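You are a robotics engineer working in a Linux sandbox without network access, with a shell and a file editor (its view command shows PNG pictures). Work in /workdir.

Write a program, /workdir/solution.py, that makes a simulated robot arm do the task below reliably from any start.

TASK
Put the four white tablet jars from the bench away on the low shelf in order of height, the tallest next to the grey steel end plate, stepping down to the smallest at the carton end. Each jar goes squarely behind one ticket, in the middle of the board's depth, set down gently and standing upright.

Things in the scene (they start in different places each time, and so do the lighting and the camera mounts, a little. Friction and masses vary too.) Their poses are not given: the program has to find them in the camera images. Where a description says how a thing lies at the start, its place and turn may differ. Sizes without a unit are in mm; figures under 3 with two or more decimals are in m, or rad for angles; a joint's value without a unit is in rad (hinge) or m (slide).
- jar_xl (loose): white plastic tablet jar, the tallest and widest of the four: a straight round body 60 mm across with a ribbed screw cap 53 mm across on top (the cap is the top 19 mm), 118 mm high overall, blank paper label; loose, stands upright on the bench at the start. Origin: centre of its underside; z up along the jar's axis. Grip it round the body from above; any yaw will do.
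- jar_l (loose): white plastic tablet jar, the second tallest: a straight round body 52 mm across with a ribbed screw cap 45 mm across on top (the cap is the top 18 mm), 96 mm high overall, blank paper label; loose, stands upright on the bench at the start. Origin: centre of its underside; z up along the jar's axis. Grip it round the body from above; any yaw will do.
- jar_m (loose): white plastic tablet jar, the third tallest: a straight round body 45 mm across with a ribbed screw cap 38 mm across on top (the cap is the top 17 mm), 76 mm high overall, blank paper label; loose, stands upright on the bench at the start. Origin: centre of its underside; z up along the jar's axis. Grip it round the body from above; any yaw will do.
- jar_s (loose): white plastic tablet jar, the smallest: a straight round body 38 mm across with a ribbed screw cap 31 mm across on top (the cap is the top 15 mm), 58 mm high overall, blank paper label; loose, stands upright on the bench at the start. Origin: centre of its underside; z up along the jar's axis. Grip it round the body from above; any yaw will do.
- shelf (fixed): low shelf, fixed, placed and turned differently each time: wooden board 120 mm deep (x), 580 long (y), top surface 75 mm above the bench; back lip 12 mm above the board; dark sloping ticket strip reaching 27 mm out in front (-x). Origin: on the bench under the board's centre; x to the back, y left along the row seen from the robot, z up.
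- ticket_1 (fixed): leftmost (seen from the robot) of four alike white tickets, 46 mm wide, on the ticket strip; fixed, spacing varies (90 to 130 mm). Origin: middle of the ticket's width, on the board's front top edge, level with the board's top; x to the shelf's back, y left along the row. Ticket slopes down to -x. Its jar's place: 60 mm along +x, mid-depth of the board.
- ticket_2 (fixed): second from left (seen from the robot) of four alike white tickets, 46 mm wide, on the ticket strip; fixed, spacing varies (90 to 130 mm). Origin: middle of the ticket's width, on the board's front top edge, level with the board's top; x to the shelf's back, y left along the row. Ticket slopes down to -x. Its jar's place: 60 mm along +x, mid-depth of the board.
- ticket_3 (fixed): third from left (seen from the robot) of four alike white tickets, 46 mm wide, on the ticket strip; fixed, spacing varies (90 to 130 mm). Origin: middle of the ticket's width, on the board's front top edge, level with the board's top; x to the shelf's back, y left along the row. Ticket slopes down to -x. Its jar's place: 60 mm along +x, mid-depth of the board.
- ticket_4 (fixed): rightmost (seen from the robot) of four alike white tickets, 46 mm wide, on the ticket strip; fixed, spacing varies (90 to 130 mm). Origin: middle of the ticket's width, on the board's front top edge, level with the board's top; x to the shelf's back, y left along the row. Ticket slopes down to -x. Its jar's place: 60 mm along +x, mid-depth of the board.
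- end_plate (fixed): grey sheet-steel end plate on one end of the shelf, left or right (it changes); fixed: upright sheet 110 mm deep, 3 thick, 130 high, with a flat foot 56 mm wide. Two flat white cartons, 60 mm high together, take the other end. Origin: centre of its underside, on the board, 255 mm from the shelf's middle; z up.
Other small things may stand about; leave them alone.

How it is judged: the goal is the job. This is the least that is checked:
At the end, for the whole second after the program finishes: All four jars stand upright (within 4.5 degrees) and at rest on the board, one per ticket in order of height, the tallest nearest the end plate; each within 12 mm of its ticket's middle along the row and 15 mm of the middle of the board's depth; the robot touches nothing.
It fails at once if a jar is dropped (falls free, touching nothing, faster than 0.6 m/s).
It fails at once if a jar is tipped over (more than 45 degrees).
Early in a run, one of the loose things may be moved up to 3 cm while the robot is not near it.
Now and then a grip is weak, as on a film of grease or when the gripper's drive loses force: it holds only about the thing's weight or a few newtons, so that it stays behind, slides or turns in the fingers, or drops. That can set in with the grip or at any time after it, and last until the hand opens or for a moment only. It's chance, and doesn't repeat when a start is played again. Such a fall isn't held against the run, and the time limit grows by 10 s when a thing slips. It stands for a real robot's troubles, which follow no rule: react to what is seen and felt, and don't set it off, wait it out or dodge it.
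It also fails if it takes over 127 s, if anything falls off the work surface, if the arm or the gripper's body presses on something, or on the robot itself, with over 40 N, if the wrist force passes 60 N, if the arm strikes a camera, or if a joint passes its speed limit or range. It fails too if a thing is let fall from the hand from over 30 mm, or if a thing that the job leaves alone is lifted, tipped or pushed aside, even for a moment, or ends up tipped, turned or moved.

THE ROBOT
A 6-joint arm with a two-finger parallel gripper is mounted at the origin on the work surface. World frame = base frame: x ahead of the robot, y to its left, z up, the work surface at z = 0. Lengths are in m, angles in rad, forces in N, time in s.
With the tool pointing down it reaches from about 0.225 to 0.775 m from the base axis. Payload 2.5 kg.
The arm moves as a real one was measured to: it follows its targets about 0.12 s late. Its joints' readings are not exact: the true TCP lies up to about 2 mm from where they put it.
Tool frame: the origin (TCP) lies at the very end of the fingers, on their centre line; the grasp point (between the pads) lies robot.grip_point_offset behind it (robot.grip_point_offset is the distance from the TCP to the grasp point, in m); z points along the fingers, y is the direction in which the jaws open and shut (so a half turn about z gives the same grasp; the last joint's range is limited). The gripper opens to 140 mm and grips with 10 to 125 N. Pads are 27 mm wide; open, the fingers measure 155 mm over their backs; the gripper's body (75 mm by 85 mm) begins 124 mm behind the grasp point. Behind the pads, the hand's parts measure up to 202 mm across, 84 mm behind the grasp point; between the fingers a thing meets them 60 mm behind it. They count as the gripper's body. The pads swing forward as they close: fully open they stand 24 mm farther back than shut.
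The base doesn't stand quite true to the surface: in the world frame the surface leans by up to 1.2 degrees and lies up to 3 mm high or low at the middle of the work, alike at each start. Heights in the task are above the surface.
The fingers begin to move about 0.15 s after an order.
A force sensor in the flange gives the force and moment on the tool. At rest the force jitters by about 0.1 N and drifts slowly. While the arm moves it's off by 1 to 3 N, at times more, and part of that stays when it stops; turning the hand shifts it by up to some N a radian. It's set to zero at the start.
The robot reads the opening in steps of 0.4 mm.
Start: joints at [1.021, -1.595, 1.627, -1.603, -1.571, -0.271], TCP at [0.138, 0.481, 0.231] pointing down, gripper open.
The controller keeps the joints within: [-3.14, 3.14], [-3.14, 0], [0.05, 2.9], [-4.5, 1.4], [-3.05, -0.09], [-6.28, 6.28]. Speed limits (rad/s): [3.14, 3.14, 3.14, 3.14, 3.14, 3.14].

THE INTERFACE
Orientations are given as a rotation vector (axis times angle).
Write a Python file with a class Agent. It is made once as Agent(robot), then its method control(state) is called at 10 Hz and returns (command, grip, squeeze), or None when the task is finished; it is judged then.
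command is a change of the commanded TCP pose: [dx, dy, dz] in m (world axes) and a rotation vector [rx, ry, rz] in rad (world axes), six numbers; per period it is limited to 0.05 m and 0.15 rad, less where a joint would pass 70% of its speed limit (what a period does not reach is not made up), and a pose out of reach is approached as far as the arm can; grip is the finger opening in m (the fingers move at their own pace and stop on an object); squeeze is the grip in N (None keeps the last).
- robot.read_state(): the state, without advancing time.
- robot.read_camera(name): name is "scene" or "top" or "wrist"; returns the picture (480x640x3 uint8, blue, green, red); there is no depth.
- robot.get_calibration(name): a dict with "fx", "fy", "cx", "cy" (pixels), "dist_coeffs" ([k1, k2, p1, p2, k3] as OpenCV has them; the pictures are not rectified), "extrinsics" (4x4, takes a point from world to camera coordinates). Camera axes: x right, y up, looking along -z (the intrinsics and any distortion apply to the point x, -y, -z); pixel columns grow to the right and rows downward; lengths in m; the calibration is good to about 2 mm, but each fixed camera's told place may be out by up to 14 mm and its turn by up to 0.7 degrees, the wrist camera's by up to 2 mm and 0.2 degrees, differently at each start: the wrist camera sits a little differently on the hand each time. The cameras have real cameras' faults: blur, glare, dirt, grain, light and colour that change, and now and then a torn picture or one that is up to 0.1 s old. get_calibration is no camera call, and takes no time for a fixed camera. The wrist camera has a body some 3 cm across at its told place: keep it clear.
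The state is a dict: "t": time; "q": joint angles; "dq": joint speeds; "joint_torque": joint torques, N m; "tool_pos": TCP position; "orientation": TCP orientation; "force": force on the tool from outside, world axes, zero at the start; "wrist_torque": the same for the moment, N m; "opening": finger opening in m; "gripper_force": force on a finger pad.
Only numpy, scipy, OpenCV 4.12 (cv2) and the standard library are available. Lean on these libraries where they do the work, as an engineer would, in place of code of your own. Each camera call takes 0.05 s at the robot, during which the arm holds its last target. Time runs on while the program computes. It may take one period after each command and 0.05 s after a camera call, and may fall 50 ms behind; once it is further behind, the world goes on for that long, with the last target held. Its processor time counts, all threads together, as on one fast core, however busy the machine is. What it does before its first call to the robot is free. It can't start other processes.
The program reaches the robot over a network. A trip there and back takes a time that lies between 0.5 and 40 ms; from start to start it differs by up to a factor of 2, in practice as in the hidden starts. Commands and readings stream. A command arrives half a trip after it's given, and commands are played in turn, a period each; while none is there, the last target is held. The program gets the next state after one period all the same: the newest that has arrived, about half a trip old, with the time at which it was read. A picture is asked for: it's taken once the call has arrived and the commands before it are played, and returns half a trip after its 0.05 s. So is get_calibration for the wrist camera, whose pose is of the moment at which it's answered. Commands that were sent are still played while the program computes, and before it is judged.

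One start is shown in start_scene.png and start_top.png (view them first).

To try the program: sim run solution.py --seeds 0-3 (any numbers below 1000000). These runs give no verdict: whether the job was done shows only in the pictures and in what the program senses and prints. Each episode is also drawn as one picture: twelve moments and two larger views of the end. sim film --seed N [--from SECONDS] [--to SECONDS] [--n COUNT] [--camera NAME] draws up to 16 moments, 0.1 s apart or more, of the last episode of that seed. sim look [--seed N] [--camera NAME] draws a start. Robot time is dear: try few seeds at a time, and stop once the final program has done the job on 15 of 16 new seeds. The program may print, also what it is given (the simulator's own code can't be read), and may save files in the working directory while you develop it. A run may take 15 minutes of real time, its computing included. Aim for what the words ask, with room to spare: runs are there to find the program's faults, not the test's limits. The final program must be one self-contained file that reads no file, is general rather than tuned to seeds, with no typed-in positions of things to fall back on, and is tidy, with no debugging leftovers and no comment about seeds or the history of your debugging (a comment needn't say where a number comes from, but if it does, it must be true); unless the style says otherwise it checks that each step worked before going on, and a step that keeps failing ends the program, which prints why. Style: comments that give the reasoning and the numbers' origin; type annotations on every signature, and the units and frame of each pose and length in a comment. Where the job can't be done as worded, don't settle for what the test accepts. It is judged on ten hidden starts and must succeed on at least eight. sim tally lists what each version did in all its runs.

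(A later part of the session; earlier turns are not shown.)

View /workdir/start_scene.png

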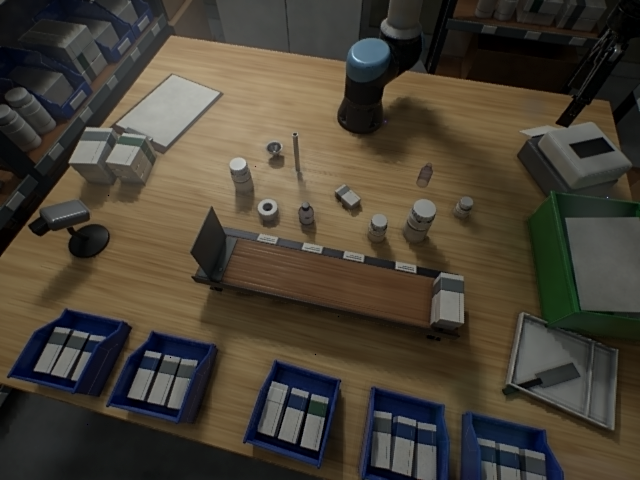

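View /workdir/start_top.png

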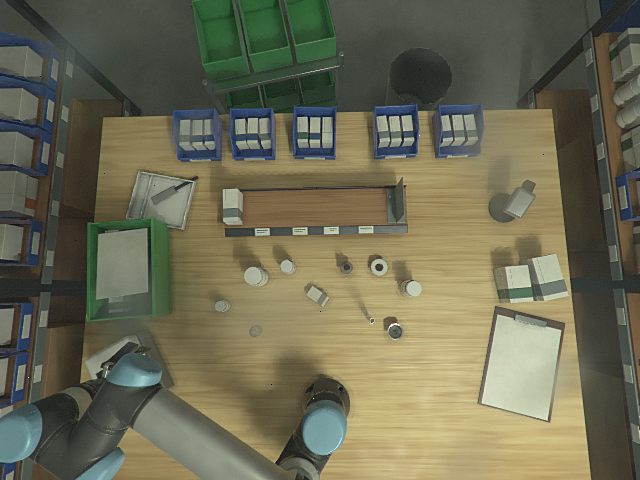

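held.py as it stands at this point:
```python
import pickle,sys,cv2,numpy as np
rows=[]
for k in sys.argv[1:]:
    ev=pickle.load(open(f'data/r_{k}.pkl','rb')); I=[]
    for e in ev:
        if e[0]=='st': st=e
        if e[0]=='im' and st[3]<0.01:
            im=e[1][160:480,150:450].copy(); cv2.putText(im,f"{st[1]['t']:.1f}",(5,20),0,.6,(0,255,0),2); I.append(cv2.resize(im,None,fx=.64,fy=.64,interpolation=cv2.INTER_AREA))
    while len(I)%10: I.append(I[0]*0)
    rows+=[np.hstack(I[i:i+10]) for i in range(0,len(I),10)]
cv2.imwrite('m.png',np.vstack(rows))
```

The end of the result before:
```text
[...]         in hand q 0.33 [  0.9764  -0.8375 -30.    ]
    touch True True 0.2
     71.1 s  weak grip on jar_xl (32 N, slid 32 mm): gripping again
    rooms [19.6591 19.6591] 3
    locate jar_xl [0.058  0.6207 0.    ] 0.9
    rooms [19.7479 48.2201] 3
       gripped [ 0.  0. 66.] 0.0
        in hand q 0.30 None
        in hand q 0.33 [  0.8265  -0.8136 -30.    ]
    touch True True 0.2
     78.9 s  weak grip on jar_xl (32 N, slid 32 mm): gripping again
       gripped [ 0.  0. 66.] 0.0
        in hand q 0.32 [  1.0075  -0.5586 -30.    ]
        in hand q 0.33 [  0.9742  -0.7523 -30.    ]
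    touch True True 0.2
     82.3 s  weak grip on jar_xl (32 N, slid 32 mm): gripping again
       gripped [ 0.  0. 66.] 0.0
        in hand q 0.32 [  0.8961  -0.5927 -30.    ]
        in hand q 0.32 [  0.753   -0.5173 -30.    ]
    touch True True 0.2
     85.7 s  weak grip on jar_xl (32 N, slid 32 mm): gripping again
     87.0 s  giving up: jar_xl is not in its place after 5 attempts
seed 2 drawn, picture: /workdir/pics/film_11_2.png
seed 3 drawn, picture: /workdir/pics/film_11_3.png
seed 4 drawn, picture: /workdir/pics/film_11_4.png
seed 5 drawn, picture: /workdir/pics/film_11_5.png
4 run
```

```bash
cd /workdir; ls -la data; cat > held.py <<'E'
import pickle,sys,cv2,numpy as np
def load(k):
    ev=[]
    try: ev=pickle.load(open(f'data/r_{k}.pkl','rb'))
    except Exception as e: print(k,e)
    return [('im',cv2.imdecode(e[1],1)) if e[0]=='png' else e for e in ev]
if __name__=='__main__':
  rows=[]
  for a in sys.argv[1:]:
    k,n=(a.split(':')+['99'])[:2]; I=[]
    for e in load(k):
        if e[0]=='st': st=e
        if e[0]=='im' and st[3]<0.01:
            im=e[1][160:480,150:450].copy(); cv2.putText(im,f"{st[1]['t']:.1f}",(5,20),0,.6,(0,255,0),2); I.append(cv2.resize(im,None,fx=.64,fy=.64,interpolation=cv2.INTER_AREA))
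    I=I[:int(n)]
    while len(I)%10: I.append(I[0]*0)
    rows+=[np.hstack(I[i:i+10]) for i in range(0,len(I),10)]
  cv2.imwrite('m.png',np.vstack(rows))
E
python3 held.py 83334:40 43994:10 227651:30
```

View /workdir/m.png

```bash
cd /workdir; sim film --seed 4 --from 45.5 --to 46.5 --n 2 --camera wrist
```

```text
total 370444
drwxr-xr-x 2 agent agent     4096 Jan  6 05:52 .
drwxr-xr-x 4 agent agent     4096 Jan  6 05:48 ..
-rw-r--r-- 1 agent agent 46517015 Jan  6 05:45 r_109720.pkl
-rw-r--r-- 1 agent agent 67108864 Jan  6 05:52 r_16345.pkl
-rw-r--r-- 1 agent agent 46536320 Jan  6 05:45 r_170275.pkl
-rw-r--r-- 1 agent agent 49259185 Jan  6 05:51 r_227651.pkl
-rw-r--r-- 1 agent agent 65916679 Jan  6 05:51 r_43994.pkl
-rw-r--r-- 1 agent agent 66853783 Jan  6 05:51 r_83334.pkl
-rw-r--r-- 1 agent agent  9280929 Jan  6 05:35 s_109720.pkl
-rw-r--r-- 1 agent agent  9281486 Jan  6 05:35 s_170275.pkl
-rw-r--r-- 1 agent agent  9280929 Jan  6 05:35 s_227651.pkl
-rw-r--r-- 1 agent agent  9280929 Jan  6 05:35 s_83334.pkl
```

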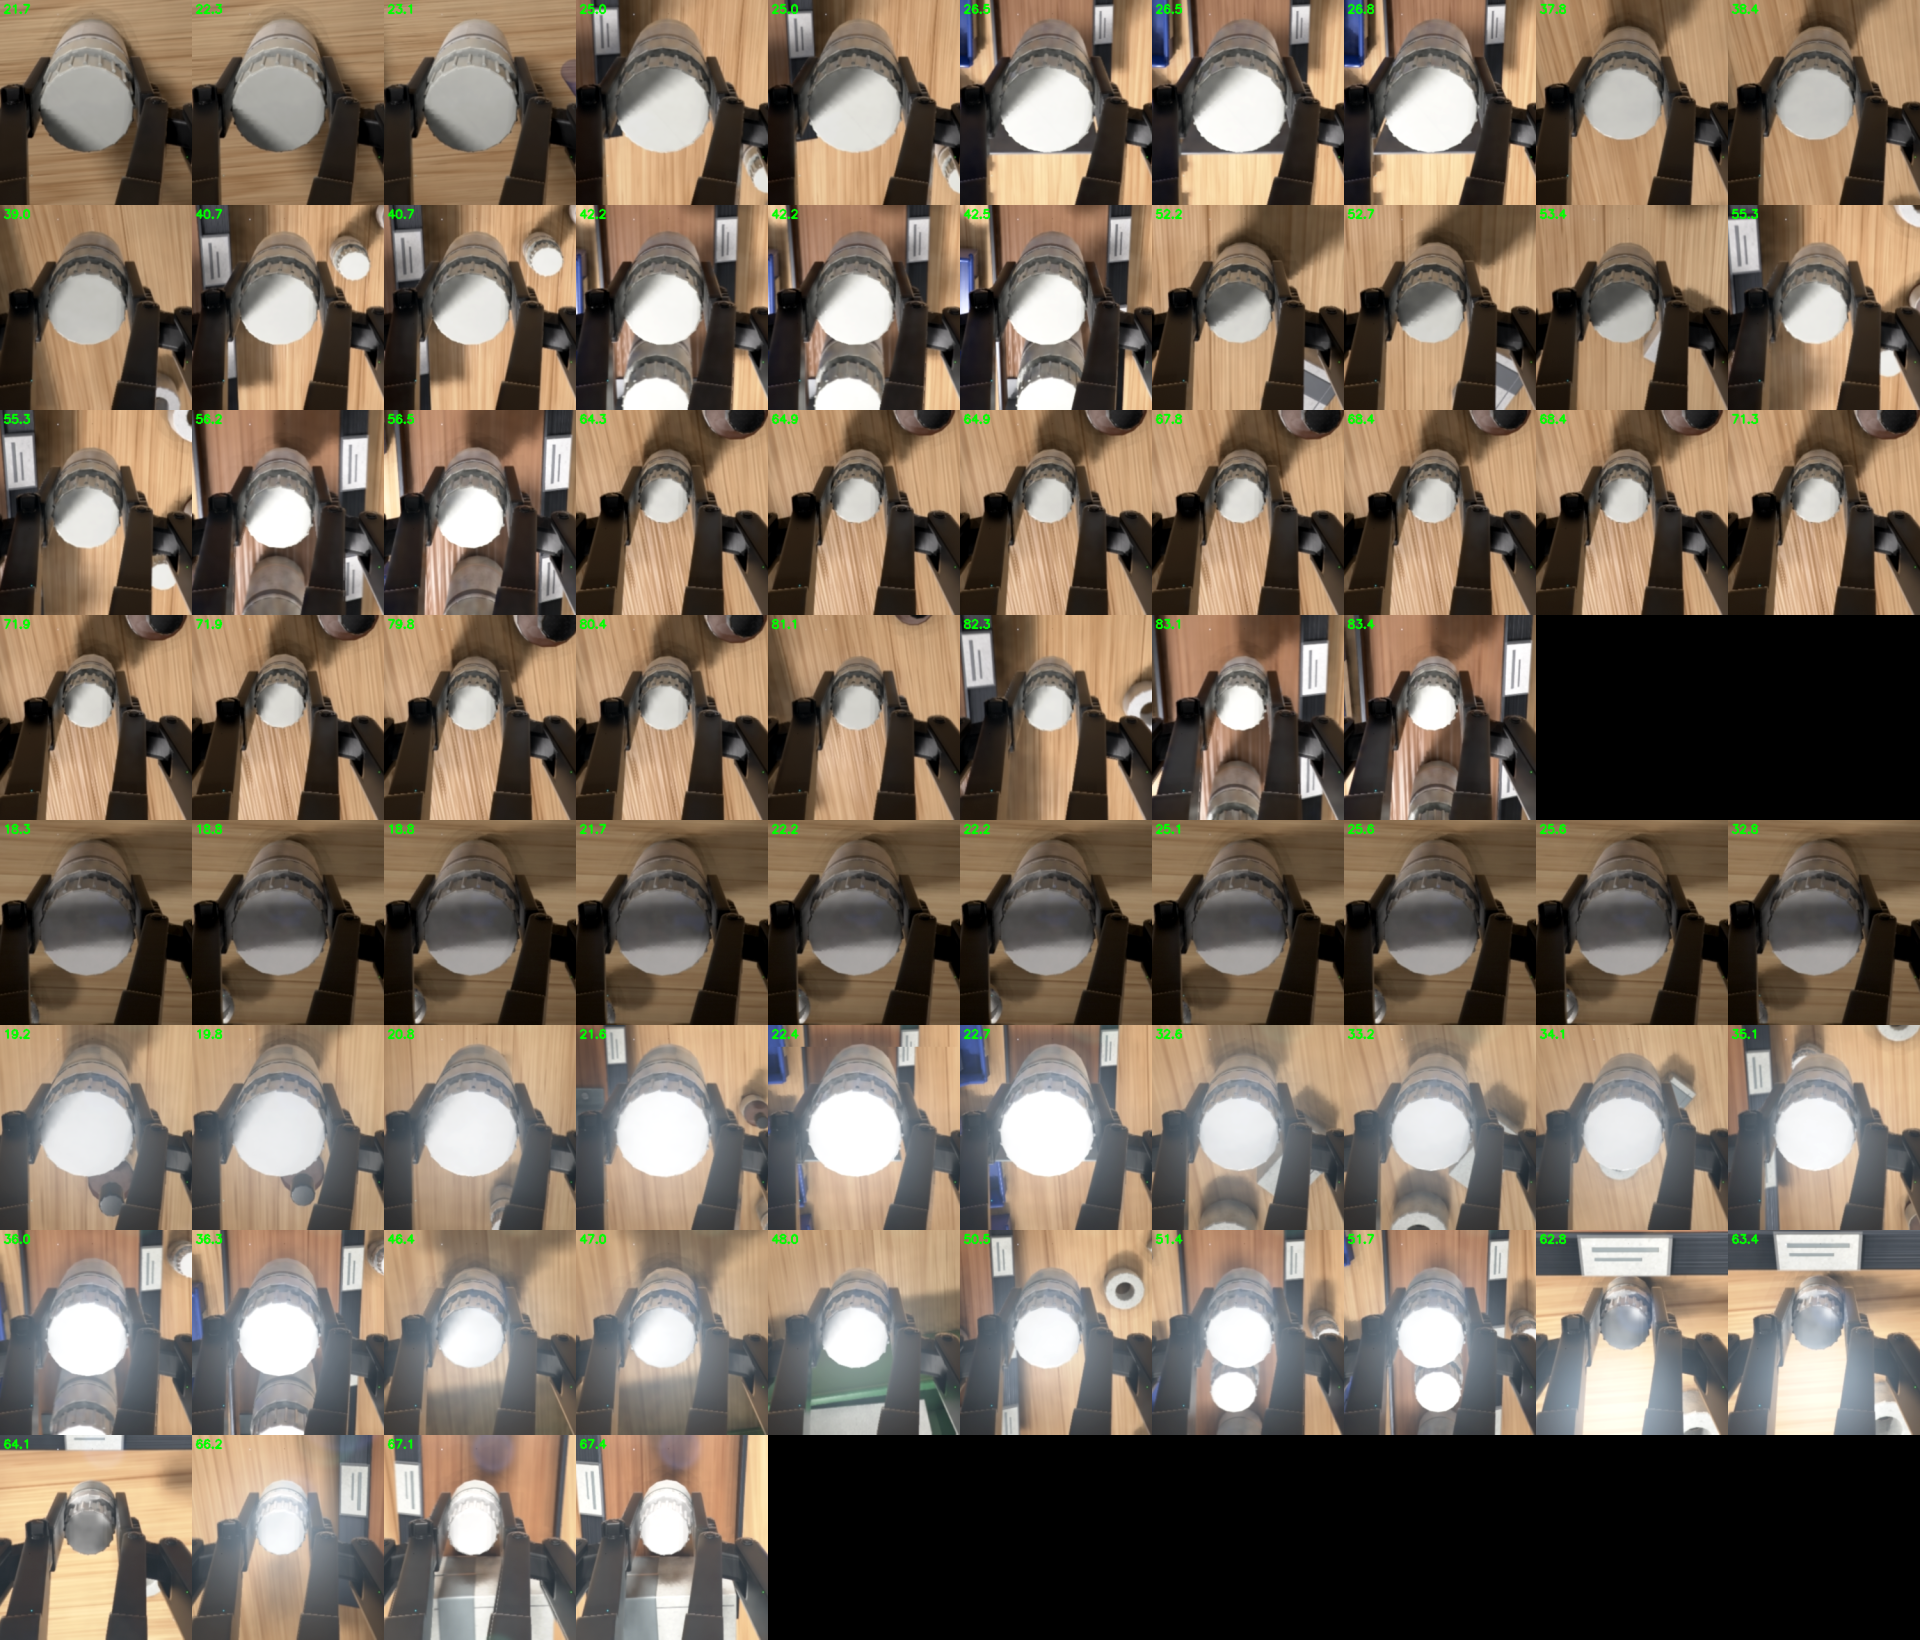

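```text
picture: /workdir/pics/part_0_4.png
```

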